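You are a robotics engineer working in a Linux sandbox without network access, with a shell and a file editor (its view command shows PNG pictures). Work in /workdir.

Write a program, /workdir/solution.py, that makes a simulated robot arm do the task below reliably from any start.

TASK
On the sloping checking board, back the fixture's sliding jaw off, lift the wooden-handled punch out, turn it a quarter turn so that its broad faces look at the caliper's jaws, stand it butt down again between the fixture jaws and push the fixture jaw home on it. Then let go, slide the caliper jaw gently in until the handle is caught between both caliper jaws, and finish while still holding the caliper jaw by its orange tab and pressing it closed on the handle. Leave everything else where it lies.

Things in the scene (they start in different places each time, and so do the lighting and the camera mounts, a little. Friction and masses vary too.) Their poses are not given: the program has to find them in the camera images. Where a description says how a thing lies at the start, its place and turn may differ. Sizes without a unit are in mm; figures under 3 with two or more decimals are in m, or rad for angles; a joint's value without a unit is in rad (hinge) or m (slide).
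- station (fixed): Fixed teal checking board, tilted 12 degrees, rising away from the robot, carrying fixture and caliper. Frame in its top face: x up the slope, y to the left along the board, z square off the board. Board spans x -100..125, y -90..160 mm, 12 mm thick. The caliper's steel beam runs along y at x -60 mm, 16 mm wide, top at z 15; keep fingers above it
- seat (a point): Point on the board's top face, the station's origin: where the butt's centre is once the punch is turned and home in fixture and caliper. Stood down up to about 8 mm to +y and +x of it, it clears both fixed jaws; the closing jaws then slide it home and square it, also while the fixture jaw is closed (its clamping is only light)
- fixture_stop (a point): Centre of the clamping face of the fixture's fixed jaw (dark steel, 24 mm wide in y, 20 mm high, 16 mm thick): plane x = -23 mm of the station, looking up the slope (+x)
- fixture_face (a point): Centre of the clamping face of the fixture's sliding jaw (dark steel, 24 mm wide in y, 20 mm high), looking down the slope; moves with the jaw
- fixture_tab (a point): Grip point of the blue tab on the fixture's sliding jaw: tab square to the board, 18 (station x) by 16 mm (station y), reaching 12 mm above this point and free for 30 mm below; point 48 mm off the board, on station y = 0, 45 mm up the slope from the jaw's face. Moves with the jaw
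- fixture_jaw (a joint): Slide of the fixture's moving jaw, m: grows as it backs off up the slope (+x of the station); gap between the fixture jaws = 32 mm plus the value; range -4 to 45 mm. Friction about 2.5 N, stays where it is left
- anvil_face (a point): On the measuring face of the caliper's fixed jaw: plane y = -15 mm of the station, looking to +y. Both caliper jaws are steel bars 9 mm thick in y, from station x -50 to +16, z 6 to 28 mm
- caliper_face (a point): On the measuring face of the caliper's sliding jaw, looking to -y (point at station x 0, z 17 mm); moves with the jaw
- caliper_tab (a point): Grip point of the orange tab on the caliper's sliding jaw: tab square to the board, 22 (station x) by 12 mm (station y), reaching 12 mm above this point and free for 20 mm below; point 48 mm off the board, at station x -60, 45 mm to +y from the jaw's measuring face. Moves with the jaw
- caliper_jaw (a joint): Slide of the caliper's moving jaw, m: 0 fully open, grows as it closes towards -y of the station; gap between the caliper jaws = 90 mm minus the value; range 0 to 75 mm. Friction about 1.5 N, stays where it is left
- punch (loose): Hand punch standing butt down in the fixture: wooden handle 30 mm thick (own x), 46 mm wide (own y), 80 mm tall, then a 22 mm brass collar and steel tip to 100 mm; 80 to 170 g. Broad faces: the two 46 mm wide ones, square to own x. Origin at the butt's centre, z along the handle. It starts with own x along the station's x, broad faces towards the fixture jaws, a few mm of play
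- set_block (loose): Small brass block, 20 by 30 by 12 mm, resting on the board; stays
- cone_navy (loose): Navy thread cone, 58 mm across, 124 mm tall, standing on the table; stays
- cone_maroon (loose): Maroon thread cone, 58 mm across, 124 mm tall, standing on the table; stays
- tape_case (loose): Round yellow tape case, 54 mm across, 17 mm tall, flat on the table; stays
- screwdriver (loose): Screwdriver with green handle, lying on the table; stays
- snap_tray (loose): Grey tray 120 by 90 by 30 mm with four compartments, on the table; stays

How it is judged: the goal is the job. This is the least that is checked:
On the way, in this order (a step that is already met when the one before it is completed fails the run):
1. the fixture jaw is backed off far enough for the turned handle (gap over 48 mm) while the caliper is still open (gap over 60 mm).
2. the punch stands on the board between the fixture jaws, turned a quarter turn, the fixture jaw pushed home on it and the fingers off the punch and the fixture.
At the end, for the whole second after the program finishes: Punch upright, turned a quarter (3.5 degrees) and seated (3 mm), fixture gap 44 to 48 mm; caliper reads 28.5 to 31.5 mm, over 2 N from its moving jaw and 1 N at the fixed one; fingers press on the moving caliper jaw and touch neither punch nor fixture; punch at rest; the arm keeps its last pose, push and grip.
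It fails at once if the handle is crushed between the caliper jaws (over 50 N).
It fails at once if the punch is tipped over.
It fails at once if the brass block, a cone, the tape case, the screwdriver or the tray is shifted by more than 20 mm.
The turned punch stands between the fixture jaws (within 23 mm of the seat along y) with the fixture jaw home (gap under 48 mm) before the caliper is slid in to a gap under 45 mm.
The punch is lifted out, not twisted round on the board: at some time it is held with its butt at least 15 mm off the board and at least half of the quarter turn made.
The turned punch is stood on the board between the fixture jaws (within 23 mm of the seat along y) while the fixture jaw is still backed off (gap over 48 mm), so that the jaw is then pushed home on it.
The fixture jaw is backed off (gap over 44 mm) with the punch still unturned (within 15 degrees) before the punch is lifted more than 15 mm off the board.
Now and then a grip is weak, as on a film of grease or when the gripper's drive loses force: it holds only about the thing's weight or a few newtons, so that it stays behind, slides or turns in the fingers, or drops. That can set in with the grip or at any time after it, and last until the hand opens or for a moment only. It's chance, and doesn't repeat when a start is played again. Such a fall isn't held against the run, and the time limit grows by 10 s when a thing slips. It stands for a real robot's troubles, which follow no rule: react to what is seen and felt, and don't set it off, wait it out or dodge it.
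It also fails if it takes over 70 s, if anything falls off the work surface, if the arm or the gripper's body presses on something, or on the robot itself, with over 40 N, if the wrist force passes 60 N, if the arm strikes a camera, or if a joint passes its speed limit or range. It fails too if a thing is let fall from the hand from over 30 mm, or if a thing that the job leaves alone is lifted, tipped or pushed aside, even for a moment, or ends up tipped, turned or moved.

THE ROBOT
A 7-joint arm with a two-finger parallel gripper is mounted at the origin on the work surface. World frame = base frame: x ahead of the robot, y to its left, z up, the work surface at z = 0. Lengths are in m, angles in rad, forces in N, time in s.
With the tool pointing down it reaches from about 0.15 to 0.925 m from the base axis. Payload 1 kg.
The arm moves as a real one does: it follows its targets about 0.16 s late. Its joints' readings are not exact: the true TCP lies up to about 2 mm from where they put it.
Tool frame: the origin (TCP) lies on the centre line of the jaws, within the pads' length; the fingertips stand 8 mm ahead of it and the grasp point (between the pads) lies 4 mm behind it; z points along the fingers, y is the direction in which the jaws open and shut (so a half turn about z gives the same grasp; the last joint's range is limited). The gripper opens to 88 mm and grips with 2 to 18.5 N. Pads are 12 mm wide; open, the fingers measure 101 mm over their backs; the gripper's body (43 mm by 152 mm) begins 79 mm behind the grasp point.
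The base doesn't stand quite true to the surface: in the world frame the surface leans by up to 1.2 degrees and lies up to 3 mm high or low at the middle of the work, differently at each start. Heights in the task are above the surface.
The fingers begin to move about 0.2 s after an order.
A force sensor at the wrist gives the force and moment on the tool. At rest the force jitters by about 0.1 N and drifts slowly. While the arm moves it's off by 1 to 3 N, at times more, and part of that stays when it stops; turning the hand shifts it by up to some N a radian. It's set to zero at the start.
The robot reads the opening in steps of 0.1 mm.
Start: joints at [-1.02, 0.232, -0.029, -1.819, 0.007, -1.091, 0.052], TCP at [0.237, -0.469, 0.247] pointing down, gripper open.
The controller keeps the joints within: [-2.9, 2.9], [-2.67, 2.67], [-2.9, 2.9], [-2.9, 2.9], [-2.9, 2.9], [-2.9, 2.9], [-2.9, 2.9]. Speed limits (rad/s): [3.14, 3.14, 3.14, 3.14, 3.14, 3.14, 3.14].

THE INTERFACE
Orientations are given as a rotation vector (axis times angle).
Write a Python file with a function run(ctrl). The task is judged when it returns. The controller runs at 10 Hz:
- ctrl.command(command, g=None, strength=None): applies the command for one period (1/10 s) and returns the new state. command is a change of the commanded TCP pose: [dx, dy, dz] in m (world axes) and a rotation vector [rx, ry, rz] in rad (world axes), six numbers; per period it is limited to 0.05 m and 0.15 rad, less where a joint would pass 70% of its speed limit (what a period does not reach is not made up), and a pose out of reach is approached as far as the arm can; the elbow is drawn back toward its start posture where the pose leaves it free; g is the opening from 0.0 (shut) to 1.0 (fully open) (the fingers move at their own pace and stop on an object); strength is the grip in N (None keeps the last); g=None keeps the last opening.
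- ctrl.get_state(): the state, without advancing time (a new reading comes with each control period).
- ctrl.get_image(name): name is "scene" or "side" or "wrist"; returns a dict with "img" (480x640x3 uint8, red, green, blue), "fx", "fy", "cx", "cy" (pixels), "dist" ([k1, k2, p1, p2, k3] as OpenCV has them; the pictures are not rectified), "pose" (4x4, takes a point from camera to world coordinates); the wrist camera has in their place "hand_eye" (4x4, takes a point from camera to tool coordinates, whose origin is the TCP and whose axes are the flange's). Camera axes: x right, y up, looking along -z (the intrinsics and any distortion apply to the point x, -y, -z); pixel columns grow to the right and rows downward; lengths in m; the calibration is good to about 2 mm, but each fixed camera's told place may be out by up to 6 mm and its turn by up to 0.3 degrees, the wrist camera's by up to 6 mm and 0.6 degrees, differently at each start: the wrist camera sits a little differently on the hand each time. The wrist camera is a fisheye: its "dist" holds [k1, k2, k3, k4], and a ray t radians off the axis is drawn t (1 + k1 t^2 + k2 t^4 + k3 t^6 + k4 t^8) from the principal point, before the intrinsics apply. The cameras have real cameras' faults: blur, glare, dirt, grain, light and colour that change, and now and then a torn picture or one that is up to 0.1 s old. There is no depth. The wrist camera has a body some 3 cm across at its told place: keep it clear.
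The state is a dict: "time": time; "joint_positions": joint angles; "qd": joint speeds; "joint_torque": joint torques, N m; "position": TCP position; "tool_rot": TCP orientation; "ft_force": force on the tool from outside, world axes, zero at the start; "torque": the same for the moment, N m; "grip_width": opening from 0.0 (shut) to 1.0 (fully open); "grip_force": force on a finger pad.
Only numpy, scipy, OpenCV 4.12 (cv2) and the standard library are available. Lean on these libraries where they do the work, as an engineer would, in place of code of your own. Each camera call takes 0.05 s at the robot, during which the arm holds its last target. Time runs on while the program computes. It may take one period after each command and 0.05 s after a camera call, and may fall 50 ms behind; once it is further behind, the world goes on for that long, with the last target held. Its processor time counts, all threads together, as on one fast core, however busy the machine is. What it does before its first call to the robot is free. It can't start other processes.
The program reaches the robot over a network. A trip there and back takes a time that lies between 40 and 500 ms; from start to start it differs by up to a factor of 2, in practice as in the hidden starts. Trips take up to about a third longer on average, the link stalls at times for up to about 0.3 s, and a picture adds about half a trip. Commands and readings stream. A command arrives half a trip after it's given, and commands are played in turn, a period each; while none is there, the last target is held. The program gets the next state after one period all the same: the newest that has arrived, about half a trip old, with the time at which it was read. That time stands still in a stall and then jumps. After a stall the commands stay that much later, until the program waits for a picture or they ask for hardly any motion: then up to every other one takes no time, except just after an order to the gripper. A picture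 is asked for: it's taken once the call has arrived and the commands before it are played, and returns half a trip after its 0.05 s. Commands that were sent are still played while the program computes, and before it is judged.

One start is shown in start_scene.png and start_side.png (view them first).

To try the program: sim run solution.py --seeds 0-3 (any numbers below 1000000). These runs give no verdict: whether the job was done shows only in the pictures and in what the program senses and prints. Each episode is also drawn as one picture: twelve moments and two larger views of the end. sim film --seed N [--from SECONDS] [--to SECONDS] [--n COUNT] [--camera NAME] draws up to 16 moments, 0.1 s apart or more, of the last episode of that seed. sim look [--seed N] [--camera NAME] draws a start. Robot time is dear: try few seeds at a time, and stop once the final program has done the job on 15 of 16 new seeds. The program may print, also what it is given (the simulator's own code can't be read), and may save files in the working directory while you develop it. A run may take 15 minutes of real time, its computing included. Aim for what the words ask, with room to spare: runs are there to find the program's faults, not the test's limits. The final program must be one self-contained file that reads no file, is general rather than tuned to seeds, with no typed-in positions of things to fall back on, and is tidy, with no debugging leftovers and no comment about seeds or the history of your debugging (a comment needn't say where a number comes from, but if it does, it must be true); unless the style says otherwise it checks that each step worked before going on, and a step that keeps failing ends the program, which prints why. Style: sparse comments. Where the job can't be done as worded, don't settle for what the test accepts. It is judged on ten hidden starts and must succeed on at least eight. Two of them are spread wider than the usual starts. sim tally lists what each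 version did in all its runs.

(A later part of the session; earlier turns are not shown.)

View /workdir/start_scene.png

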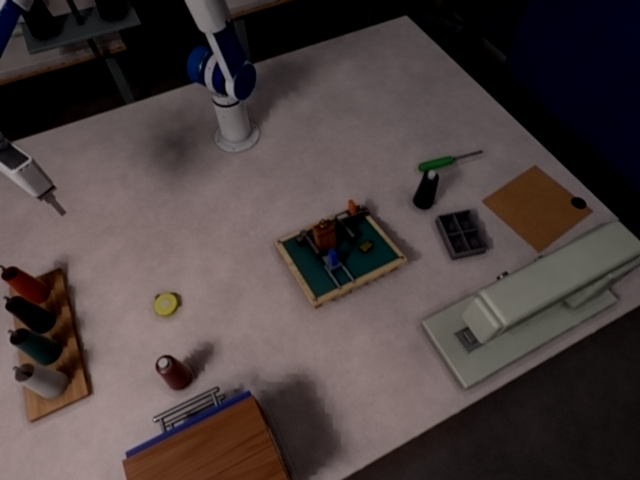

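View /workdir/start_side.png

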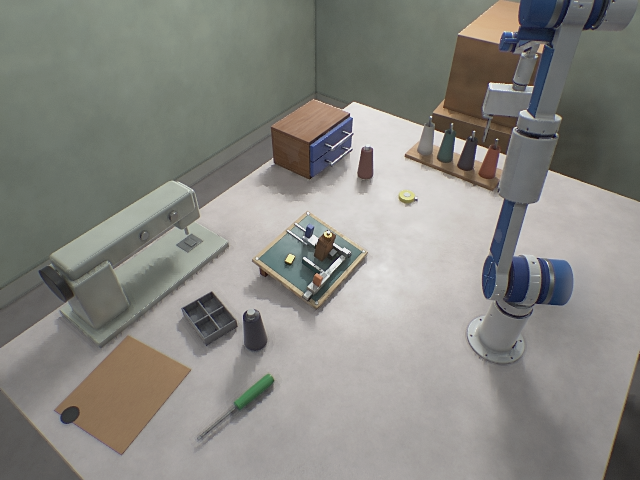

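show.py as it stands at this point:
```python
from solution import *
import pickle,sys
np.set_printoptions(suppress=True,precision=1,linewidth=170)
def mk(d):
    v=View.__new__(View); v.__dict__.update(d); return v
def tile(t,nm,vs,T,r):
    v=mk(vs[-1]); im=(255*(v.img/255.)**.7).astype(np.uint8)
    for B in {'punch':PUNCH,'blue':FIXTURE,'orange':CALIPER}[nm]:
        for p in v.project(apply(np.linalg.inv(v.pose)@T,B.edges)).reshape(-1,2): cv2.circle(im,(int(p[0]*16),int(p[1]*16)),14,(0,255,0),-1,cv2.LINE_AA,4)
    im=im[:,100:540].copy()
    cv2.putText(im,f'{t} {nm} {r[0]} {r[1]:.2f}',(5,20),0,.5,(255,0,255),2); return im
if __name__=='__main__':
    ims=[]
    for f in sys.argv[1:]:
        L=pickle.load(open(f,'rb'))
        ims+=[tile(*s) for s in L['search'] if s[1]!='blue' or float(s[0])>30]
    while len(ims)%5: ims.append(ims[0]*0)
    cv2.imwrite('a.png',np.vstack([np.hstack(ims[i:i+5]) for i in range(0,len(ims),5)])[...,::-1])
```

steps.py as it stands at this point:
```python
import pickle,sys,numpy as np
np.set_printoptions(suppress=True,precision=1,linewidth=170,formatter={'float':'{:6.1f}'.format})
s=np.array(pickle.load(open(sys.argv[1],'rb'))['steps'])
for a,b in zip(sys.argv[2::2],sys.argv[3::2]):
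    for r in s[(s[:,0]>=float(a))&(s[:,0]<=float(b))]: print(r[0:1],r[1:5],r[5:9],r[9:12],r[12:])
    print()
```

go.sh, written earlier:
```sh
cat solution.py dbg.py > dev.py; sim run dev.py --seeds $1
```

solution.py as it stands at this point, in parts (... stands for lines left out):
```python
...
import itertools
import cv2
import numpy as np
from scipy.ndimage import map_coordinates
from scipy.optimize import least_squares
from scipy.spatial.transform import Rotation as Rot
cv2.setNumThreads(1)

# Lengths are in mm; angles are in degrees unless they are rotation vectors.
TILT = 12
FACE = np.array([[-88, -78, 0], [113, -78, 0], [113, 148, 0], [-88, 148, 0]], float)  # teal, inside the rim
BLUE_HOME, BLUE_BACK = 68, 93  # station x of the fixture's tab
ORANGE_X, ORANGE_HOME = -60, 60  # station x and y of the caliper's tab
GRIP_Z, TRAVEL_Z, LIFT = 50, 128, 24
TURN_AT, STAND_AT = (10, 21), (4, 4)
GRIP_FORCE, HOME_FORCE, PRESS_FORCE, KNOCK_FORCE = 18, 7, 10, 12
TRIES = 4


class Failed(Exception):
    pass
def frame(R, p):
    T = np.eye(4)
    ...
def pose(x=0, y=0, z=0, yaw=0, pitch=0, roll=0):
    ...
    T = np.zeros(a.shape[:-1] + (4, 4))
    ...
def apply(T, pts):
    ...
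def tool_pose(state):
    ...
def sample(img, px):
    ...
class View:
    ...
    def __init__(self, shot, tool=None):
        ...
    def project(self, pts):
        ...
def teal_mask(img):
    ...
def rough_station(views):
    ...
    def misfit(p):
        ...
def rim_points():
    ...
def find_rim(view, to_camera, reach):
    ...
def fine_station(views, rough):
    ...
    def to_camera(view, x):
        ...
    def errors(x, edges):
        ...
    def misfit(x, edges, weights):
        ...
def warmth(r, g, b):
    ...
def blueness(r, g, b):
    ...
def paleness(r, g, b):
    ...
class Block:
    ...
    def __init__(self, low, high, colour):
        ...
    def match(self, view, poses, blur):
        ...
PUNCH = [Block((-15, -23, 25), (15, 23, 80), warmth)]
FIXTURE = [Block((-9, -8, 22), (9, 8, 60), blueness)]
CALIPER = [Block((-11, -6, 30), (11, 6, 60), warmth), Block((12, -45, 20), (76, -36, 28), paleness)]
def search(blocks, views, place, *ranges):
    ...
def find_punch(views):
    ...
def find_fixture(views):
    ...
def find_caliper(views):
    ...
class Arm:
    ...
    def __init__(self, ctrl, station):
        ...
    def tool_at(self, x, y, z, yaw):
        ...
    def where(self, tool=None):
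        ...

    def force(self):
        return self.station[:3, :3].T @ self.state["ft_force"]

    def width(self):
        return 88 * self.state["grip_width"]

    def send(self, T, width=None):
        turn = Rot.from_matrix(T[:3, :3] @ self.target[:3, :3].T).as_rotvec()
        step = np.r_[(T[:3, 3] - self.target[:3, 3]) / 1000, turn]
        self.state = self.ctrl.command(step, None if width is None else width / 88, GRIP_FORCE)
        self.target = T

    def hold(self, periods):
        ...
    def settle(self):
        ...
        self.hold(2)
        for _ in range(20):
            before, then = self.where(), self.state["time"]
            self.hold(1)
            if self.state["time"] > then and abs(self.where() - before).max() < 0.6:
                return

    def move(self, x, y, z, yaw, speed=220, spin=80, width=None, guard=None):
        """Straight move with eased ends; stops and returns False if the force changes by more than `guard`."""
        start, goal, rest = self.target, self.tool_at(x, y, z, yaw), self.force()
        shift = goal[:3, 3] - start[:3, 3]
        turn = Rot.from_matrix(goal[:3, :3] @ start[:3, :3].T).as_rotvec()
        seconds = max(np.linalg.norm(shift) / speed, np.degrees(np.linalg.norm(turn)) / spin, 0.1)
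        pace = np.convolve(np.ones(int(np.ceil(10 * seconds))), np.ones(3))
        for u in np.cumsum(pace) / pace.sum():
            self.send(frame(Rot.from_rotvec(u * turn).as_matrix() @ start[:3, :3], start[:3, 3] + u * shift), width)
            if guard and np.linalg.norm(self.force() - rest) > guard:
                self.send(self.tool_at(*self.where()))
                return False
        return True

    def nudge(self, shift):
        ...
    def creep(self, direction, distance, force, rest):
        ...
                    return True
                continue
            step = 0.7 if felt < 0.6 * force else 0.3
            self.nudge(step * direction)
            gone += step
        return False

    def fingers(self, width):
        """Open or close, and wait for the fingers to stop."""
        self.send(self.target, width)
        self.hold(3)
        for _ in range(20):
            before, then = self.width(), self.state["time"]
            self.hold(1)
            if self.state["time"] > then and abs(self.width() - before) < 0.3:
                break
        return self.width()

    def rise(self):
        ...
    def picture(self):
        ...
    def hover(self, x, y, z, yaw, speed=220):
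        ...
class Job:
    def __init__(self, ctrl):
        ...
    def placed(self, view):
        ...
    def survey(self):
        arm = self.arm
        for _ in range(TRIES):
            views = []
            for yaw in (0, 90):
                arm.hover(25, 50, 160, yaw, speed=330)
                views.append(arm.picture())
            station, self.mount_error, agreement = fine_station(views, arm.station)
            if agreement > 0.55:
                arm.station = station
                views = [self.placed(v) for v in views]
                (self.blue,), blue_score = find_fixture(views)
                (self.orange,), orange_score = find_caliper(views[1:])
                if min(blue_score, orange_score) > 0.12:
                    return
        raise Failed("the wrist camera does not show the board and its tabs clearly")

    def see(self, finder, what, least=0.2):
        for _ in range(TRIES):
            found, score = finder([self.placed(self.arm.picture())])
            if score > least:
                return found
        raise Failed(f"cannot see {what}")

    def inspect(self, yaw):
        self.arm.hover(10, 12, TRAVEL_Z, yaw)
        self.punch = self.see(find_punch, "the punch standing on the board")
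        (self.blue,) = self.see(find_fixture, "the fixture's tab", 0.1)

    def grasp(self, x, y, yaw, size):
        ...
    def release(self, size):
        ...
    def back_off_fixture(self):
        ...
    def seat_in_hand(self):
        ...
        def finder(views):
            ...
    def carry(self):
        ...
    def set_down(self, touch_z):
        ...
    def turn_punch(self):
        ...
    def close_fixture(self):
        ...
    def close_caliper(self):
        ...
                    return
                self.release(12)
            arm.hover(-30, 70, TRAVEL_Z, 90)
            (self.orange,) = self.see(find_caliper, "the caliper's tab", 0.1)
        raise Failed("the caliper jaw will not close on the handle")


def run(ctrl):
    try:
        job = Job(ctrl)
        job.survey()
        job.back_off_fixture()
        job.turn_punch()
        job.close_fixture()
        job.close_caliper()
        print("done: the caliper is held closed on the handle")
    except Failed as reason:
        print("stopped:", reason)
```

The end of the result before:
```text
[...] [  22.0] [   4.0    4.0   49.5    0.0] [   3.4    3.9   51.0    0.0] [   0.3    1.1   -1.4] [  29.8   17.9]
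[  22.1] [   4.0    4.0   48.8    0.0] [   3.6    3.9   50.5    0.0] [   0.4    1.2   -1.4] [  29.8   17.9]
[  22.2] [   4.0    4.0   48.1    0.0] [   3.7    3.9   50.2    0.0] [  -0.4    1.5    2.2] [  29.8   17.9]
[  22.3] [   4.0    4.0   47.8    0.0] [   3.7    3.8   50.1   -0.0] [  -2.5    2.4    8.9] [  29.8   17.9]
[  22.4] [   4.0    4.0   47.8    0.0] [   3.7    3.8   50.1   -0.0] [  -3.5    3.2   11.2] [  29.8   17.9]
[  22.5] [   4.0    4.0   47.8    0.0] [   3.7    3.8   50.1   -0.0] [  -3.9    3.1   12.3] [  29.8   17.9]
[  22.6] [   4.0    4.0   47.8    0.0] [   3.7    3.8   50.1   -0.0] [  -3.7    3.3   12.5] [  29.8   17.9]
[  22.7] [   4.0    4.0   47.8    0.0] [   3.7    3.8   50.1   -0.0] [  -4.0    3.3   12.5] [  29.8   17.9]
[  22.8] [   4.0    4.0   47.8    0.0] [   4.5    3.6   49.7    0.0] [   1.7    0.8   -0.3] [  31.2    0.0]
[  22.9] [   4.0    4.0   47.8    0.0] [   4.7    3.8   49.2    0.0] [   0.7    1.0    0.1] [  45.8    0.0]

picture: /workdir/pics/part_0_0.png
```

```bash
cd /workdir; python3 - <<'E'
s=open('solution.py').read()
def rep(a,b):
    global s
    assert s.count(a)==1,a
    s=s.replace(a,b)
rep("50, 128, 24","50, 132, 24")
rep("TURN_AT, STAND_AT = (10, 21), (4, 4)","TURN_AT, STAND_AT = (9, 20), (4, 4)")
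i=s.index("    def move(self"); j=s.index("    def fingers(self")
s=s[:i]+'''    def move(self, x, y, z, yaw, speed=220, spin=80, width=None, guard=None, keep_grip=False):
        """Straight move with eased ends. Stops and returns False if it meets `guard` newtons,
        or, with `keep_grip`, if the grip gives way."""
        start, goal, rest = self.target, self.tool_at(x, y, z, yaw), self.force()
        shift = goal[:3, 3] - start[:3, 3]
        ahead = self.station[:3, :3].T @ shift / max(np.linalg.norm(shift), 1)
        turn = Rot.from_matrix(goal[:3, :3] @ start[:3, :3].T).as_rotvec()
        seconds = max(np.linalg.norm(shift) / speed, np.degrees(np.linalg.norm(turn)) / spin, 0.1)
        pace = np.convolve(np.ones(int(np.ceil(10 * seconds))), np.ones(3))
        for u in np.cumsum(pace) / pace.sum():
            self.send(frame(Rot.from_rotvec(u * turn).as_matrix() @ start[:3, :3], start[:3, 3] + u * shift), width)
            load = rest - self.force()
            blocked = guard and max(load @ ahead, np.linalg.norm(load) / 2) > guard
            if blocked or (keep_grip and not self.gripping()):
                self.relax()
                return False
        return True

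    def creep(self, direction, distance, force, rest, step=0.7, keep_grip=False):
        """Inch along `direction` until it resists with `force` more than at `rest`; False if it never does."""
        direction, gone = np.array(direction, float), 0
        while gone < distance and (self.gripping() or not keep_grip):
            felt = (rest - self.force()) @ direction
            if felt > force and (rest - self.hold(2)) @ direction > force:
                return True
            advance = step if felt < 0.7 * force else step / 2
            self.send(frame(self.target[:3, :3], self.target[:3, 3] + self.station[:3, :3] @ direction * advance))
            gone += advance
        return False

    def relax(self):
        """Stop pushing: aim at where the hand is."""
        self.send(self.tool_at(*self.where()))

'''+s[j:]
rep('''    def send(self''','''    def gripping(self):
        return self.state["grip_force"] > GRIP_FORCE / 2

    def send(self''')
rep("arm.hover(25, 50, 160, yaw, speed=330)","arm.hover(25, 62, 165, yaw, speed=330)")
i=s.index("    def inspect(self"); j=s.index("def run(ctrl)")
s=s[:i]+'''    def look_at_punch(self, yaw=90):
        self.arm.hover(15, 12, TRAVEL_Z, yaw)
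        self.punch = self.see(find_punch, "the punch standing on the board")

    def look_at_fixture(self):
        self.look_at_punch()
        (self.blue,) = self.see(find_fixture, "the fixture's tab", 0.1)

    def grasp(self, x, y, yaw, size):
        """Come down around a thing `size` thick and close on it; comes away empty if that fails."""
        arm = self.arm
        arm.move(x, y, TRAVEL_Z, yaw, width=size + 22)
        arm.settle()
        if arm.move(x, y, GRIP_Z, yaw, speed=110, guard=KNOCK_FORCE):
            arm.settle()
            self.rest = arm.hold(2)
            if abs(arm.fingers(0) - size) < 3 and arm.gripping():
                return True
        print("no firm grip; letting go")
        self.release(size)
        return False

    def release(self, size):
        self.arm.relax()
        self.arm.fingers(size + 20)
        self.arm.rise()

    def back_off_fixture(self):
        for _ in range(TRIES):
            if self.grasp(self.blue, 0, 90, 18):
                self.arm.move(BLUE_BACK, 0, GRIP_Z, 90, speed=45, guard=KNOCK_FORCE, keep_grip=True)
                self.arm.settle()
                self.release(18)
            self.look_at_fixture()
            if self.blue > BLUE_BACK - 5:
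                return
        raise Failed("the fixture jaw will not back off")

    def sag(self):
        """How far down the fingers the punch appears to sit."""
        def finder(views):
            x, y, z, yaw = self.arm.where()
            return search(PUNCH, views, lambda down: pose(x, y, z - GRIP_Z - down, yaw - 90), (-15, 39, 1.5))

        self.arm.settle()
        return self.see(finder, "the punch between the fingers", 0.08)[0]

    def carry(self):
        """Lift the gripped punch, turn it and stand it down; False if it slipped before it was turned."""
        arm = self.arm
        x, y, z, yaw = arm.where(arm.target)
        gripped = self.sag()
        # It turns where it clears all four jaws, so that it would land flat if it slipped.
        turn_at = TURN_AT[0], min(TURN_AT[1], (self.orange - 60) / 2)
        lift = [(x, y, z + LIFT, yaw)]
        turn = [(*turn_at, z + LIFT, 0.85 * yaw), (*turn_at, z + LIFT, 0)]
        for leg in (lift, turn):
            clear = all(arm.move(*point, speed=50, spin=60, guard=KNOCK_FORCE, keep_grip=True) for point in leg)
            slip = self.sag() - gripped
            if not clear or abs(slip) > 5:
                print(f"the punch is not held as it was (slipped {slip:.0f} mm); setting it down")
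                self.set_down(z + np.clip(slip, 0, LIFT) + 3)
                return False
        arm.move(*STAND_AT, z + 12, 0, speed=45, guard=5, keep_grip=True)
        self.set_down(z + max(slip, 0) + 1)
        return True

    def set_down(self, above):
        """Lower the hand to height `above`, feel for the board from there and let go."""
        arm = self.arm
        x, y, z, yaw = arm.where(arm.target)
        touching = arm.force()[2] - self.rest[2] > 3
        if not touching and arm.move(x, y, min(z, above), yaw, speed=35, guard=5):
            arm.settle()
            arm.creep((0, 0, -1), 9, 1.5, self.rest, step=0.5)
        self.release(30)

    def turn_punch(self):
        carried = False
        for _ in range(TRIES):
            x, y, yaw = self.punch
            if self.grasp(x, y, yaw + 90, 30):
                carried |= self.carry()
            self.look_at_punch(90 if carried else self.arm.where()[3])
            x, y, yaw = self.punch
            if carried and -2.5 < x < 11 and -2.5 < y < 10 and abs(yaw + 90) < 9:
                return
        raise Failed("the punch could not be stood turned between the fixture jaws")

    def close_fixture(self):
        arm = self.arm
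        for _ in range(TRIES):
            home = False
            if self.grasp(self.blue, 0, 90, 18):
                near = min(self.blue, BLUE_HOME + max(self.punch[0], 0) + 2)
                if arm.move(near, 0, GRIP_Z, 90, speed=40, guard=KNOCK_FORCE, keep_grip=True):
                    home = arm.creep((-1, 0, 0), near - BLUE_HOME + 12, HOME_FORCE, self.rest, keep_grip=True)
                home = home and abs(arm.where()[0] - BLUE_HOME) < 3.5
                self.release(18)
            self.look_at_fixture()
            x, _, yaw = self.punch
            if home and abs(self.blue - BLUE_HOME) < 4 and abs(x) < 3 and abs(yaw + 90) < 5:
                return
        raise Failed("the fixture jaw will not go home on the punch")

    def close_caliper(self):
        arm = self.arm
        for _ in range(TRIES):
            if self.grasp(ORANGE_X, self.orange, 0, 12):
                near = min(self.orange, ORANGE_HOME + max(self.punch[1], 0) + 3)
                if (arm.move(ORANGE_X, near, GRIP_Z, 0, speed=35, guard=KNOCK_FORCE, keep_grip=True)
                        and arm.creep((0, -1, 0), near - ORANGE_HOME + 16, PRESS_FORCE, self.rest, keep_grip=True)):
                    press = (arm.hold(4) - self.rest)[1]
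                    if press > 0.8 * PRESS_FORCE and arm.gripping() and abs(arm.where()[1] - ORANGE_HOME) < 3.5:
                        return press
                self.release(12)
            arm.hover(-30, 70, TRAVEL_Z, 0)
            (self.orange,) = self.see(find_caliper, "the caliper's tab", 0.1)
        raise Failed("the caliper jaw will not close on the handle")


'''+s[j:]
rep('''        job.close_caliper()
        print("done: the caliper is held closed on the handle")''','''        press = job.close_caliper()
        print(f"done: holding the caliper closed on the handle with {press:.0f} N")''')
open('solution.py','w').write(s)
E
cat > t3.py <<'E'
from show import *
for f in sys.argv[1:]:
    L=pickle.load(open(f,'rb'))
    for t,nm,vs,T,r in L['search']:
        if nm=='punch' and len(r[0])==2:
            H=T@np.linalg.inv(pose(0,r[0][0],-r[0][1]))
            print(t,search(PUNCH,[mk(vs[0])],lambda d:H@pose(0,0,-d),(-15,39,1.5)))
E
python3 t3.py data/run_219572103.pkl data/run_219583798.pkl; sh go.sh 1-4
```

```text
 15.7 (array([-3.]), np.float64(0.2427227520701318))
 16.8 (array([-2.5]), np.float64(0.2820513290373523))
 19.5 (array([-2.5]), np.float64(0.31671077240692314))
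 16.0 (array([-1.]), np.float64(0.1727192374496284))
 17.1 (array([-0.5]), np.float64(0.2287407572960128))
 19.9 (array([-0.5]), np.float64(0.21955033648559977))
seed 1: ran (43.89 s, 0.3 s of it while the program computed)
  peaks (forces smoothed over 0.04 s; joint_speed as a share of its limit): {'wrist_N': 17.69, 'joint_speed': 0.48}
  printed:
      5.1 station [625.1  43.4  32.3] [ 15.5 -11.3   0.6] cam [ 3.8 -3.7 -0.9] agree 0.9
      5.1  see blue [59.2] 0.58
      5.1  see orange [107.3] 0.41
      8.2 grasp [59.2  0.  90.  18. ] True F [-1.   0.1  1.8] w 17.9 18.0
     12.2  see punch [-6.9 15.6 -2.2] 0.56
     12.4  see blue [93.2] 0.55
     15.5 grasp [-6.9 15.6 87.8 30. ] True F [ 0.9  0.1 -1. ] w 29.8 17.9
     16.0  see punch [-1.5] 0.23
     17.2  see punch [-1.2] 0.27
     19.8  see punch [-1.] 0.23
     22.1  creep (0, 0, -1) True at [ 3.5  3.9 49.9 -0. ] F [-2.5  1.1  7.8] w 29.8
     25.5  see punch [  1.1   4.9 -88.9] 0.55
     29.0 grasp [93.2  0.  90.  18. ] True F [-0.3 -0.2  0.4] w 17.9 18.0
     31.0  creep (-1, 0, 0) True at [68.7  0.2 49.4 90.2] F [ 9.6 -1.4 -5.2] w 17.9
     33.8  see punch [  0.2   4.4 -90. ] 0.57
     34.0  see blue [70.3] 0.51
     38.0 grasp [-60.  107.3   0.   12. ] True F [ 0.3  0.1 -0.6] w 11.9 18.0
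     42.1  creep (0, -1, 0) True at [-60.7  60.4  50.1   0.4] F [-5.8 11.1 12.7] w 11.9
    done: holding the caliper closed on the handle with 11 N
     42.5 data/run_219748995.pkl
seed 2: ran (45.23 s, 0.34 s of it while the program computed)
  peaks (forces smoothed over 0.04 s; joint_speed as a share of its limit): {'wrist_N': 14.24, 'joint_speed': 0.54}
  printed:
      5.0 station [504.5  17.4  31.7] [-14.7 -12.    0.8] cam [-1.  -4.8 -1.3] agree 0.91
      5.0  see blue [58.] 0.51
      5.1  see orange [104.8] 0.41
      8.1 grasp [58.  0. 90. 18.] True F [ 0.9  0.1 -0.6] w 17.9 18.0
     12.5  see punch [-6.4 18.2 -1.1] 0.57
     12.6  see blue [91.8] 0.38
     16.0 grasp [-6.4 18.2 88.9 30. ] True F [ 0.3 -0.1 -0.7] w 29.8 18.0
     16.5  see punch [-2.5] 0.24
     17.8  see punch [-2.] 0.29
     20.7  see punch [-1.7] 0.22
     23.1  creep (0, 0, -1) True at [ 3.7  3.4 49.9 -0.1] F [-2.7 -1.3 10.7] w 29.8
     26.7  see punch [  1.6   3.6 -90. ] 0.58
     30.1 grasp [91.8  0.  90.  18. ] True F [ 1.1 -0.3 -1.3] w 17.9 18.0
     32.1  creep (-1, 0, 0) True at [69.3 -0.8 49.7 90. ] F [ 9.4 -0.9 -7.9] w 17.9
     35.1  see punch [  1.1   3.6 -90. ] 0.55
     35.2  see blue [69.3] 0.44
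     39.3 grasp [-60.  104.8   0.   12. ] True F [-0.3 -0.4  2. ] w 11.9 18.0
     43.4  creep (0, -1, 0) True at [-60.1  59.   50.    0.6] F [-1.9 11.2  0.3] w 11.9
    done: holding the caliper closed on the handle with 11 N
     43.8 data/run_219749359.pkl
seed 3: ran (42.89 s, 0.33 s of it while the program computed)
  peaks (forces smoothed over 0.04 s; joint_speed as a share of its limit): {'wrist_N': 16.07, 'joint_speed': 0.54}
  printed:
      4.8 station [548.7  -9.1  34.1] [  2.6 -12.8   1.1] cam [ 0.5 -1.1 -0.3] agree 0.86
      4.8  see blue [58.8] 0.52
      4.9  see orange [107.2] 0.48
      7.9 grasp [58.8  0.  90.  18. ] True F [-1.1  0.3  0.5] w 17.9 18.0
     11.9  see punch [-7.3 16.4 -2.2] 0.56
     12.1  see blue [93.5] 0.33
     15.2 grasp [-7.3 16.4 87.8 30. ] True F [ 0.6  0.3 -0.7] w 29.9 17.9
     15.7  see punch [11.3] 0.18
     16.8  see punch [11.3] 0.14
     19.3  see punch [12.8] 0.14
     21.7  creep (0, 0, -1) True at [ 3.2  3.7 50.2 -0. ] F [-3.1  1.8  9.7] w 29.9
     25.1  see punch [  0.7   4.9 -87.8] 0.59
     28.4 grasp [93.5  0.  90.  18. ] True F [-0.7  0.1  0.3] w 17.9 18.0
     30.3  creep (-1, 0, 0) True at [68.2 -0.3 49.5 90.1] F [ 8.9 -0.9 -8. ] w 17.9
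     32.9  see punch [  0.7   4.9 -90. ] 0.6
     33.0  see blue [70.] 0.32
     37.2 grasp [-60.  107.2   0.   12. ] True F [ 0.5  0.1 -1.5] w 11.9 18.0
     41.1  creep (0, -1, 0) True at [-60.8  60.3  50.1   0.4] F [-5.5 10.6 10.2] w 12.0
    done: holding the caliper closed on the handle with 11 N
     41.5 data/run_219749675.pkl
seed 4: ran (43.85 s, 0.41 s of it while the program computed)
  peaks (forces smoothed over 0.04 s; joint_speed as a share of its limit): {'wrist_N': 16.24, 'joint_speed': 0.53}
  printed:
      5.3 station [508.2   1.4  31.6] [-14.3 -11.1  -0.3] cam [-0.2  0.5  0.1] agree 0.93
      5.3  see blue [57.2] 0.45
      5.4  see orange [99.7] 0.47
      8.5 grasp [57.2  0.  90.  18. ] True F [-0.8  0.3  0.6] w 17.9 18.0
     12.5  see punch [-7.8 14.2 -1.1] 0.56
     12.6  see blue [93.2] 0.52
     16.0 grasp [-7.8 14.2 88.9 30. ] True F [ 0.4  0.  -0.4] w 29.8 17.9
     16.5  see punch [-0.3] 0.17
     17.6  see punch [0.2] 0.2
     20.3  see punch [0.] 0.29
     22.5  creep (0, 0, -1) True at [ 3.1  3.3 50.  -0. ] F [-3.7 -0.5  7.8] w 29.8
     25.9  see punch [  1.6   3.6 -88.9] 0.54
     29.3 grasp [93.2  0.  90.  18. ] True F [ 0.2  0.2 -1.4] w 17.9 18.0
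     31.3  creep (-1, 0, 0) True at [68.  -0.6 49.6 90. ] F [  8.9   0.3 -11.2] w 17.9
     34.2  see punch [ -0.7   3.6 -90. ] 0.57
     34.3  see blue [69.2] 0.48
     38.5 grasp [-60.   99.7   0.   12. ] True F [-0.8 -0.4  2.5] w 11.9 18.0
     42.1  creep (0, -1, 0) True at [-60.7  59.9  50.    0.4] F [ -1.8  11.1 -11. ] w 11.9
    done: holding the caliper closed on the handle with 11 N
     42.5 data/run_219751924.pkl
seed 1 drawn, picture: /workdir/pics/film_14_1.png
seed 2 drawn, picture: /workdir/pics/film_14_2.png
seed 3 drawn, picture: /workdir/pics/film_14_3.png
seed 4 drawn, picture: /workdir/pics/film_14_4.png
4 run
```

```bash
cd /workdir; python3 - <<'E'
from show import *
ims=[]
for f in ['219748995','219749359','219749675','219751924']:
    L=pickle.load(open(f'data/run_{f}.pkl','rb'))
    ims+=[tile(*s) for s in L['search'] if s[1]=='punch'][:5]
cv2.imwrite('a.png',np.vstack([np.hstack(ims[i:i+5]) for i in range(0,len(ims),5)])[...,::-1])
E
python3 steps.py data/run_219749675.pkl 19.3 22.8
```

View /workdir/a.png

```text
[  19.4] [   8.7   18.9   73.2   -0.0] [   8.8   19.8   73.9    0.0] [  -0.7   -0.2   -0.9] [  29.9   17.8]
[  19.5] [   8.0   16.8   71.6   -0.0] [   8.6   19.2   73.6    0.0] [  -0.3   -0.6   -1.3] [  29.9   17.8]
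[  19.6] [   7.0   13.6   69.2   -0.0] [   8.1   18.0   72.7    0.0] [  -0.6    0.1   -0.8] [  29.9   17.8]
[  19.7] [   6.0   10.4   66.8   -0.0] [   7.4   16.0   71.3   -0.0] [   0.4    0.2   -1.1] [  29.9   17.8]
[  19.8] [   5.0    7.2   64.4   -0.0] [   6.6   12.8   69.5   -0.0] [   0.7   -0.8   -0.8] [  29.9   17.8]
[  19.9] [   4.3    5.1   62.8   -0.0] [   5.8    9.6   67.4   -0.0] [  -0.8    0.2   -0.8] [  29.9   17.8]
[  20.0] [   4.0    4.0   62.0    0.0] [   4.7    6.7   65.0   -0.1] [  -0.6    0.5   -1.0] [  29.9   17.8]
[  20.1] [   4.0    4.0   60.9    0.0] [   3.9    4.8   63.3   -0.0] [  -1.0   -0.4   -1.7] [  29.9   17.8]
[  20.2] [   4.0    4.0   58.8    0.0] [   3.6    3.9   62.1   -0.0] [  -0.8   -0.1   -1.1] [  29.9   17.8]
[  20.3] [   4.0    4.0   55.7    0.0] [   3.6    3.8   60.5    0.0] [  -1.3    0.1   -1.1] [  29.9   17.8]
[  20.4] [   4.0    4.0   53.6    0.0] [   3.6    3.8   58.4    0.0] [  -1.2   -0.1   -1.3] [  29.9   17.8]
[  20.5] [   4.0    4.0   52.5    0.0] [   3.4    3.8   55.8    0.0] [  -0.8    0.0   -0.9] [  29.9   17.8]
[  20.6] [   4.0    4.0   52.5    0.0] [   3.3    3.8   53.7    0.0] [  -0.5   -0.1   -1.1] [  29.9   17.8]
[  20.7] [   4.0    4.0   52.5    0.0] [   3.3    3.7   52.7    0.0] [  -0.6   -0.5   -1.1] [  29.9   17.8]
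[  20.8] [   4.0    4.0   52.5    0.0] [   3.2    3.7   52.2   -0.0] [  -0.3   -0.0   -1.3] [  29.9   17.8]
[  20.9] [   4.0    4.0   52.0    0.0] [   3.0    3.7   51.7   -0.0] [  -0.4   -0.1   -1.2] [  29.9   17.8]
[  21.0] [   4.0    4.0   51.5    0.0] [   3.0    3.7   51.5   -0.0] [  -0.5    0.0   -1.2] [  29.9   17.8]
[  21.1] [   4.0    4.0   51.0    0.0] [   3.2    3.7   51.4   -0.0] [  -0.6    0.0   -1.1] [  29.9   17.8]
[  21.2] [   4.0    4.0   50.5    0.0] [   3.3    3.7   51.2   -0.0] [  -0.2    0.1   -1.2] [  29.9   17.8]
[  21.3] [   4.0    4.0   50.0    0.0] [   3.3    3.7   50.8   -0.0] [  -0.4   -0.0   -1.0] [  29.9   17.8]
[  21.4] [   4.0    4.0   49.5    0.0] [   3.3    3.7   50.4   -0.0] [  -0.9    0.1    0.3] [  29.9   17.8]
[  21.5] [   4.0    4.0   49.0    0.0] [   3.3    3.7   50.3   -0.0] [  -2.0    0.7    4.2] [  29.9   17.8]
[  21.6] [   4.0    4.0   49.0    0.0] [   3.2    3.7   50.2   -0.0] [  -3.5    1.2    8.3] [  29.9   17.8]
[  21.7] [   4.0    4.0   49.0    0.0] [   3.2    3.7   50.2   -0.0] [  -3.7    1.2    9.4] [  29.9   17.8]
[  21.8] [   3.2    3.7   50.2   -0.0] [   3.2    3.7   50.2   -0.0] [  -3.8    1.3    9.9] [  29.9   17.8]
[  21.9] [   3.2    3.7   50.2   -0.0] [   3.2    3.7   50.3   -0.0] [  -2.1    0.8    4.5] [  29.9   17.8]
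[  22.0] [   3.2    3.7   50.2   -0.0] [   3.2    3.7   50.3   -0.0] [  -0.9    0.5    2.4] [  29.9   17.8]
[  22.1] [   3.2    3.7   50.2   -0.0] [   3.2    3.5   50.2   -0.0] [   0.2   -0.5   -0.1] [  33.9    0.0]
[  22.2] [   3.2    3.7   50.2   -0.0] [   2.9    3.3   50.0   -0.0] [  -0.1   -0.3   -0.3] [  47.0    0.0]
[  22.3] [   3.2    3.7   50.2   -0.0] [   2.7    3.3   50.0   -0.0] [  -0.5   -0.1   -0.1] [  49.6    0.0]
[  22.4] [   3.2    3.7   50.2   -0.0] [   2.7    3.3   50.1   -0.0] [  -0.3   -0.0    0.1] [  50.0    0.0]
[  22.5] [   3.2    3.7   50.2   -0.0] [   2.7    3.4   50.1   -0.0] [  -0.4    0.1    0.1] [  50.0    0.0]
[  22.6] [   3.2    3.7   57.0   -0.0] [   2.6    3.4   50.2   -0.0] [  -0.2   -0.3   -0.1] [  50.0    0.0]
[  22.7] [   3.2    3.7   70.7   -0.0] [   2.5    3.4   52.2   -0.0] [   0.0   -0.1    0.2] [  50.0    0.0]
```

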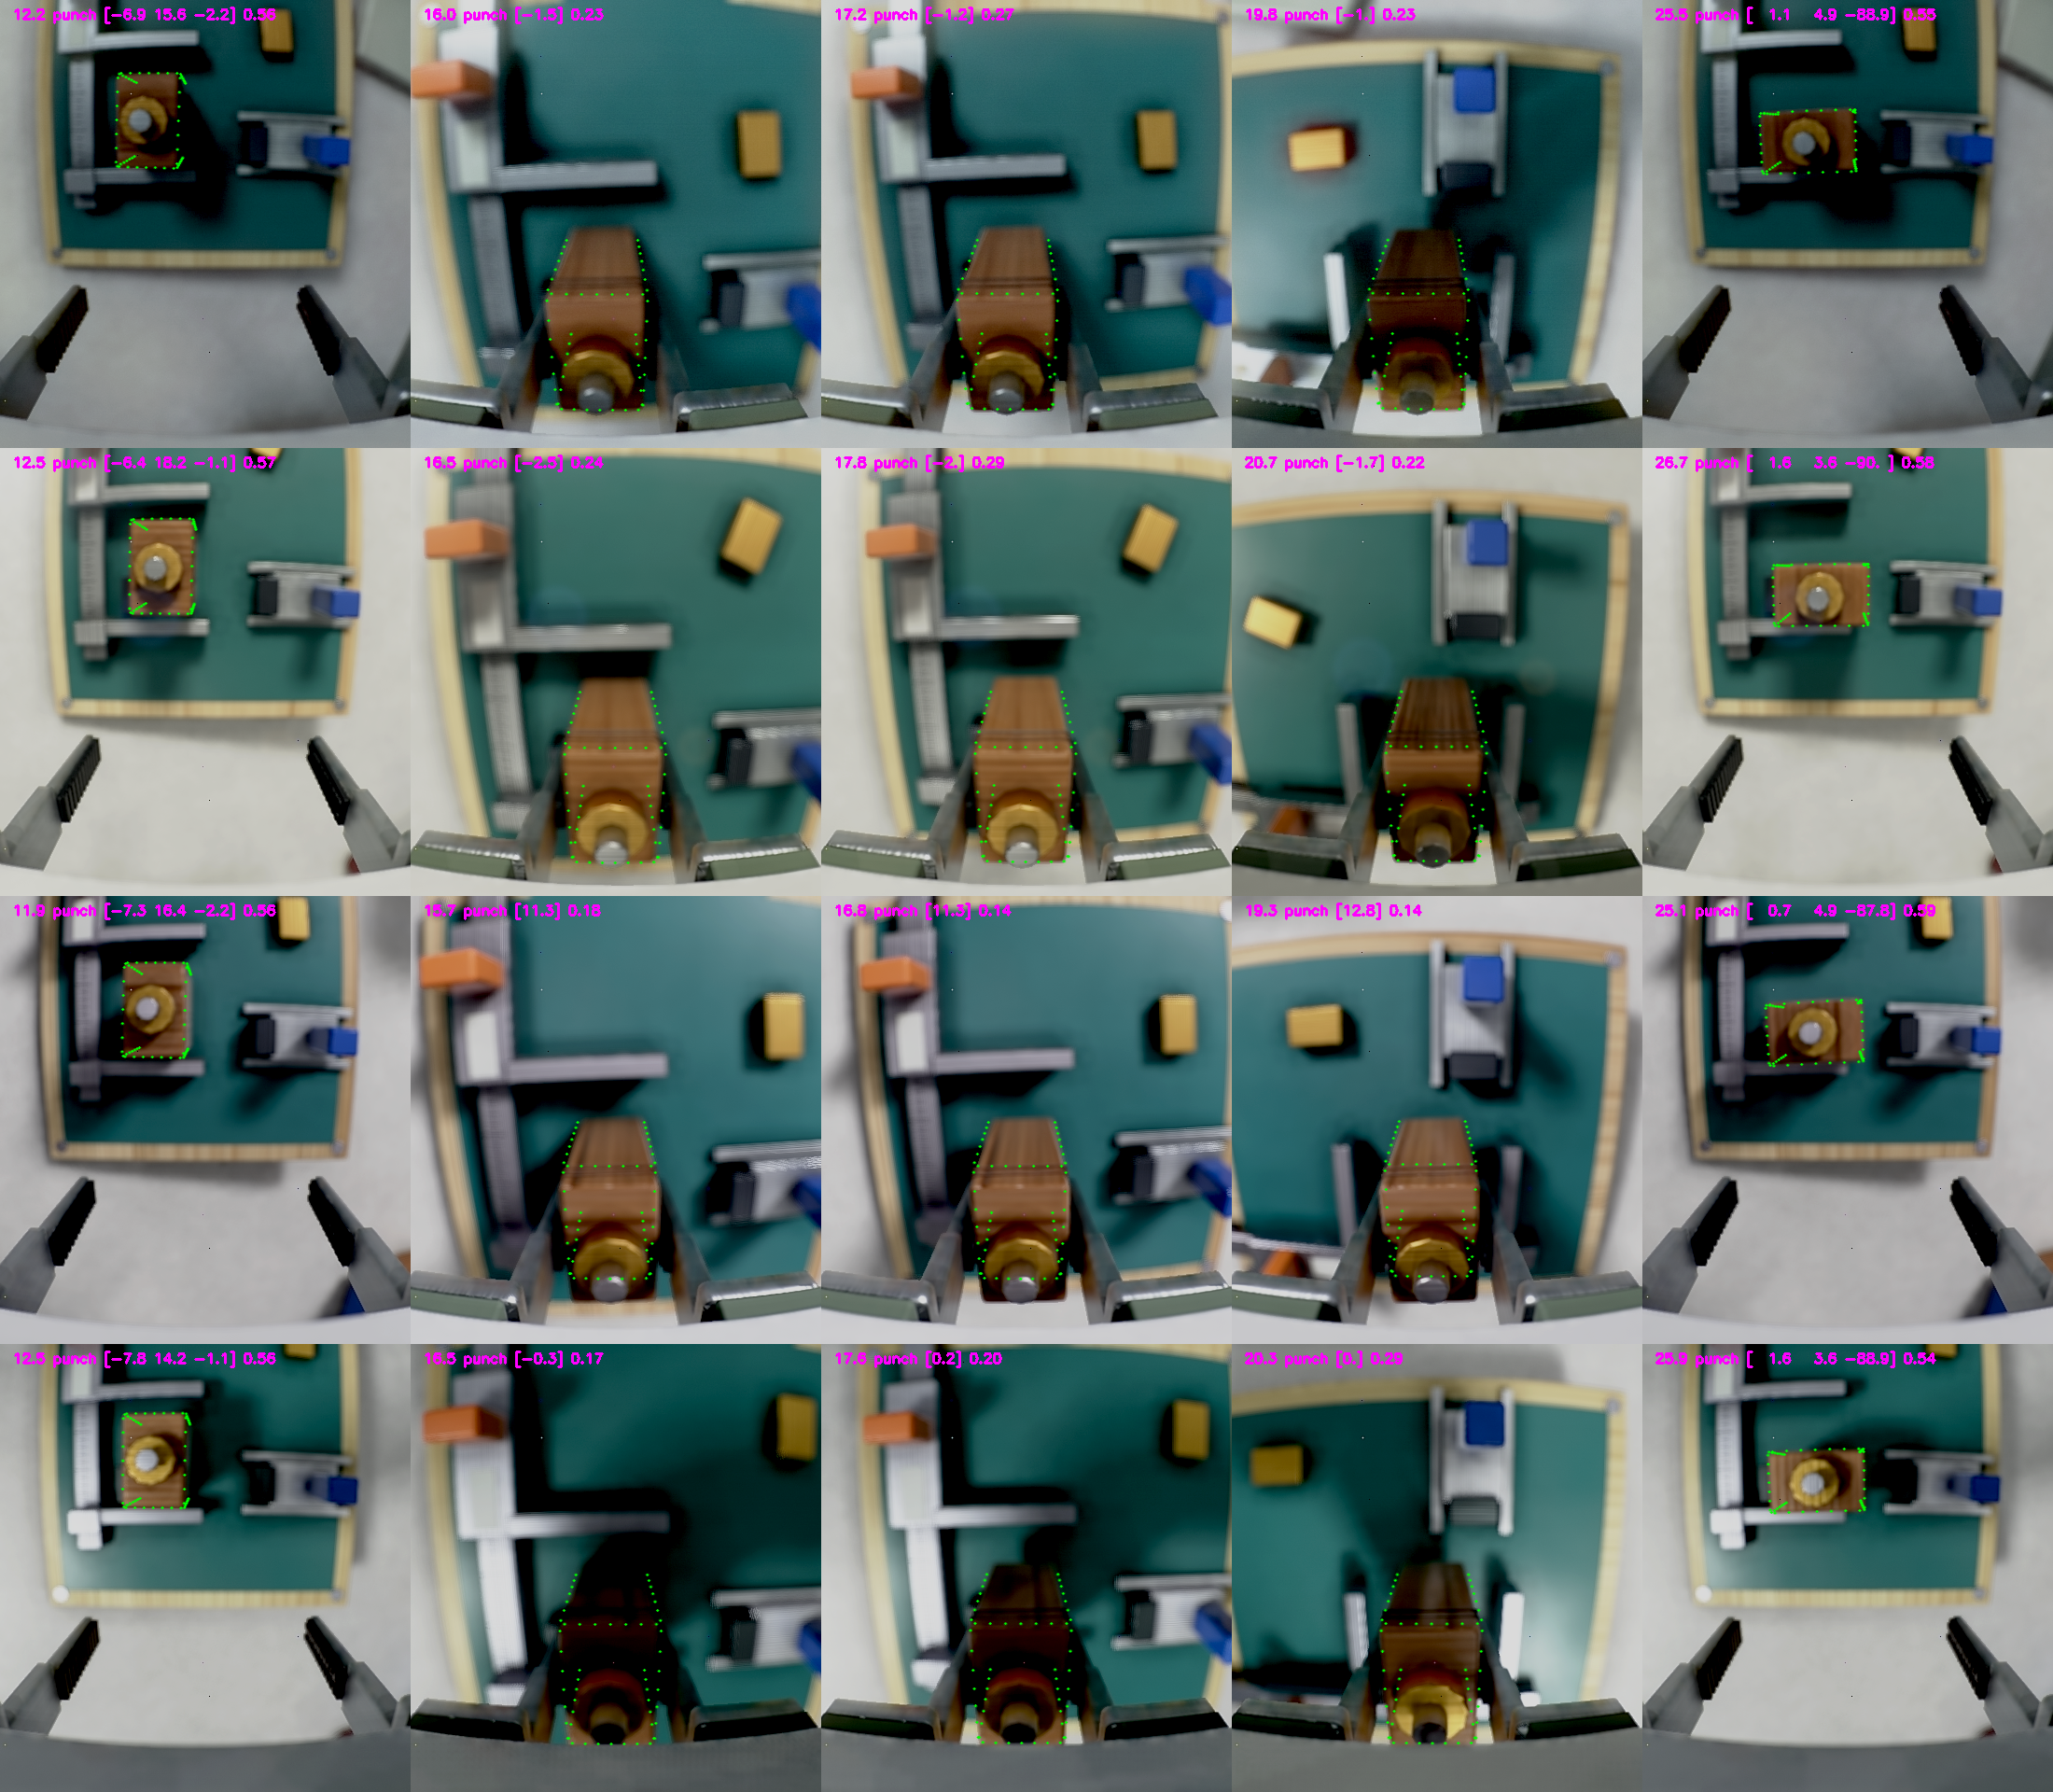

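```bash
cd /workdir; cat > t3.py <<'E'
from show import *
import glob
def cool(r,g,b): return -warmth(r,g,b)
def yel(r,g,b): return np.clip((g-b)/(r+g+b+40),0.05,.3)*2
TIP=Block((-4.5,-4.5,96),(4.5,4.5,100),cool)
COL=Block((-10,-10,86),(10,10,90),yel)
ds=np.arange(-15,39,1.5)
for f in sorted(glob.glob('data/run_*')):
    L=pickle.load(open(f,'rb')); s=np.array(L['steps'])
    n=0
    for t,nm,vs,T,r in L['search']:
        if nm=='punch' and len(r[0])<3:
            H=T@np.linalg.inv(pose(0,r[0][0] if len(r[0])==2 else 0,-r[0][-1]))
            v=mk(vs[0]); P=H@pose(0,0,-ds)
            if n==0: print('hand',s[np.argmin(abs(s[:,0]-float(t)+.3)),1:9])
            n+=1
            out=[]
            for B in ([TIP],[COL],[TIP,PUNCH[0]],[TIP,COL,PUNCH[0]]):
                b,sc=search(B,[v],lambda d:H@pose(0,0,-d),(-15,39,1.5))
                c=np.mean([x.match(v,P,3) for x in B],0)
                out.append('%5.1f %.2f (%.2f/%.2f)'%(b[0],sc,c.max(),c[abs(ds-b[0])>6].max()))
            print(t,' | '.join(out))
E
python3 t3.py
```

```text
hand [-6.9 19.1 50.  90.  -7.6 18.6 50.  90. ]
 15.7  -4.2 0.14 (0.27/0.19) |  -6.0 0.06 (0.15/0.13) |  -3.3 0.19 (0.33/0.23) |  -3.3 0.14 (0.26/0.19)
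 16.8  -3.8 0.12 (0.27/0.19) |  -5.7 0.08 (0.17/0.12) |  -2.8 0.20 (0.34/0.27) |  -2.7 0.15 (0.27/0.21)
 19.5  -4.0 0.09 (0.21/0.16) |  -5.8 0.13 (0.26/0.24) |  -2.5 0.20 (0.35/0.27) |  -2.5 0.17 (0.31/0.25)
hand [-6.9 15.1 50.  87.8 -6.7 15.2 50.1 87.8]
 16.0  -0.3 0.17 (0.38/0.21) |  -9.0 0.15 (0.27/0.24) |  -0.8 0.17 (0.42/0.25) |  -0.8 0.14 (0.33/0.24)
 17.1   0.5 0.17 (0.34/0.27) |   3.8 0.13 (0.24/0.19) |   0.0 0.19 (0.41/0.25) |   0.2 0.15 (0.33/0.25)
 19.9  18.7 0.21 (0.32/0.23) |  -4.7 0.13 (0.22/0.16) |   0.2 0.14 (0.29/0.28) |  -4.7 0.12 (0.24/0.23)
hand [-6.9 15.6 50.  87.8 -7.2 16.  49.9 87.8]
 16.0  -2.8 0.33 (0.45/0.22) |   2.2 0.16 (0.30/0.24) |  -1.7 0.27 (0.46/0.30) |  -1.5 0.23 (0.37/0.27)
 17.2  -0.5 0.30 (0.39/0.21) |   2.2 0.16 (0.26/0.20) |  -1.0 0.28 (0.44/0.25) |  -1.0 0.23 (0.36/0.25)
 19.8  38.0 0.22 (0.24/0.24) |  -5.2 0.15 (0.26/0.17) |  -0.5 0.17 (0.31/0.23) |  -0.5 0.15 (0.26/0.18)
hand [-6.4 18.2 50.  88.9 -6.7 17.8 50.  88.9]
 16.5  -3.8 0.14 (0.29/0.21) | -10.5 0.10 (0.22/0.14) |  -3.3 0.18 (0.38/0.28) |  -3.3 0.14 (0.30/0.26)
 17.8  -7.2 0.11 (0.26/0.19) |  -5.5 0.10 (0.19/0.17) |  -2.5 0.18 (0.38/0.30) |  -5.5 0.15 (0.31/0.24)
 20.7  -7.8 0.09 (0.24/0.16) |  -0.2 0.11 (0.23/0.16) |  -2.0 0.14 (0.28/0.23) |  -1.7 0.13 (0.26/0.21)
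hand [-7.3 16.4 50.  87.8 -7.8 16.2 49.9 87.8]
 15.7  -1.7 0.20 (0.38/0.22) |   3.3 0.14 (0.28/0.24) |  -1.7 0.20 (0.38/0.29) |  -1.7 0.17 (0.33/0.26)
 16.8  -4.3 0.10 (0.27/0.17) |   3.7 0.14 (0.27/0.19) |  -0.8 0.15 (0.32/0.27) |  -1.0 0.14 (0.28/0.24)
 19.3  -4.3 0.10 (0.20/0.14) |   7.3 0.14 (0.28/0.18) |  -1.2 0.16 (0.28/0.22) |  -1.3 0.13 (0.23/0.20)
hand [-7.8 14.2 50.  88.9 -8.  13.8 50.  88.9]
 16.5  18.5 0.18 (0.26/0.22) | -17.7 0.05 (0.07/0.04) |  -9.0 0.07 (0.16/0.16) | -10.2 0.04 (0.11/0.11)
 17.6  19.3 0.23 (0.31/0.28) | -17.2 0.06 (0.10/0.07) |  -4.8 0.11 (0.24/0.24) |  -4.8 0.09 (0.18/0.16)
 20.3 -10.3 0.07 (0.15/0.05) |  -5.0 0.12 (0.21/0.20) |  -0.2 0.14 (0.27/0.20) |   0.0 0.13 (0.24/0.19)
```

```bash
cd /workdir; cat > t3.py <<'E'
from show import *
import glob
ds=np.arange(-12,36.)
def texture(view):
    img=cv2.GaussianBlur(view.img.astype(np.float32),(0,0),1.5)
    r,g,b=cv2.split(img); t=r+g+b+20
    return [c-cv2.GaussianBlur(c,(0,0),6) for c in (np.log(t),(r-g)/t,(g-b)/t)]
top=np.mgrid[-12:12.1:1,-14:36:.5,80:81].reshape(3,-1).T
def patches(v,H,ds):
    px=v.project(apply(np.linalg.inv(v.pose)@H,top-ds[:,None,None]*[0,0,1]))
    p=np.array([sample(c,px) for c in texture(v)])
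    p-=p.mean(2,keepdims=True); return p/np.linalg.norm(p,axis=2,keepdims=True)
for f in sorted(glob.glob('data/run_*')):
    L=pickle.load(open(f,'rb')); ref=None
    for t,nm,vs,T,r in L['search']:
        if nm=='punch' and len(r[0])<3:
            H=T@np.linalg.inv(pose(0,r[0][0] if len(r[0])==2 else 0,-r[0][-1]))
            v=mk(vs[0])
            if ref is None: ref=patches(v,H,np.zeros(1)); print(); continue
            cs=(patches(v,H,ds)*ref).sum(2)
            print(t,' | '.join('%3d %.2f/%.2f'%(ds[c.argmax()],c.max(),c[abs(ds-ds[c.argmax()])>4].max()) for c in [*cs,cs.mean(0)]))
E
python3 t3.py
```

```text

 16.8   0 0.97/0.29 |   0 0.97/0.28 |   0 0.96/0.17 |   0 0.97/0.20
 19.5   6 0.55/0.32 |   0 0.64/0.30 |   1 0.49/0.19 |   1 0.47/0.28

 17.1   0 0.97/0.32 |   0 0.96/0.22 |   0 0.96/0.22 |   0 0.96/0.18
 19.9   5 0.47/0.27 |  -1 0.43/0.34 |  -2 0.20/0.15 |   0 0.27/0.12

 17.2   0 0.95/0.24 |   0 0.94/0.20 |   0 0.97/0.18 |   0 0.95/0.17
 19.8   4 0.46/0.24 |  -1 0.45/0.36 |  -2 0.21/0.11 |   0 0.29/0.12

 17.8   0 0.98/0.23 |   0 0.98/0.32 |   0 0.96/0.38 |   0 0.97/0.23
 20.7   7 0.42/0.30 |   0 0.55/0.23 |  -1 0.32/0.24 |   1 0.34/0.20

 16.8   0 0.96/0.25 |   0 0.93/0.17 |   0 0.97/0.17 |   0 0.95/0.12
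 19.3   0 0.60/0.11 |   0 0.58/0.16 |   1 0.37/0.14 |   0 0.52/0.09

 17.6   0 0.88/0.29 |   1 0.71/0.16 |   1 0.73/0.14 |   0 0.76/0.26
 20.3  21 0.12/0.11 |   1 0.46/0.23 |  -1 0.24/0.22 |  -1 0.23/0.14
```

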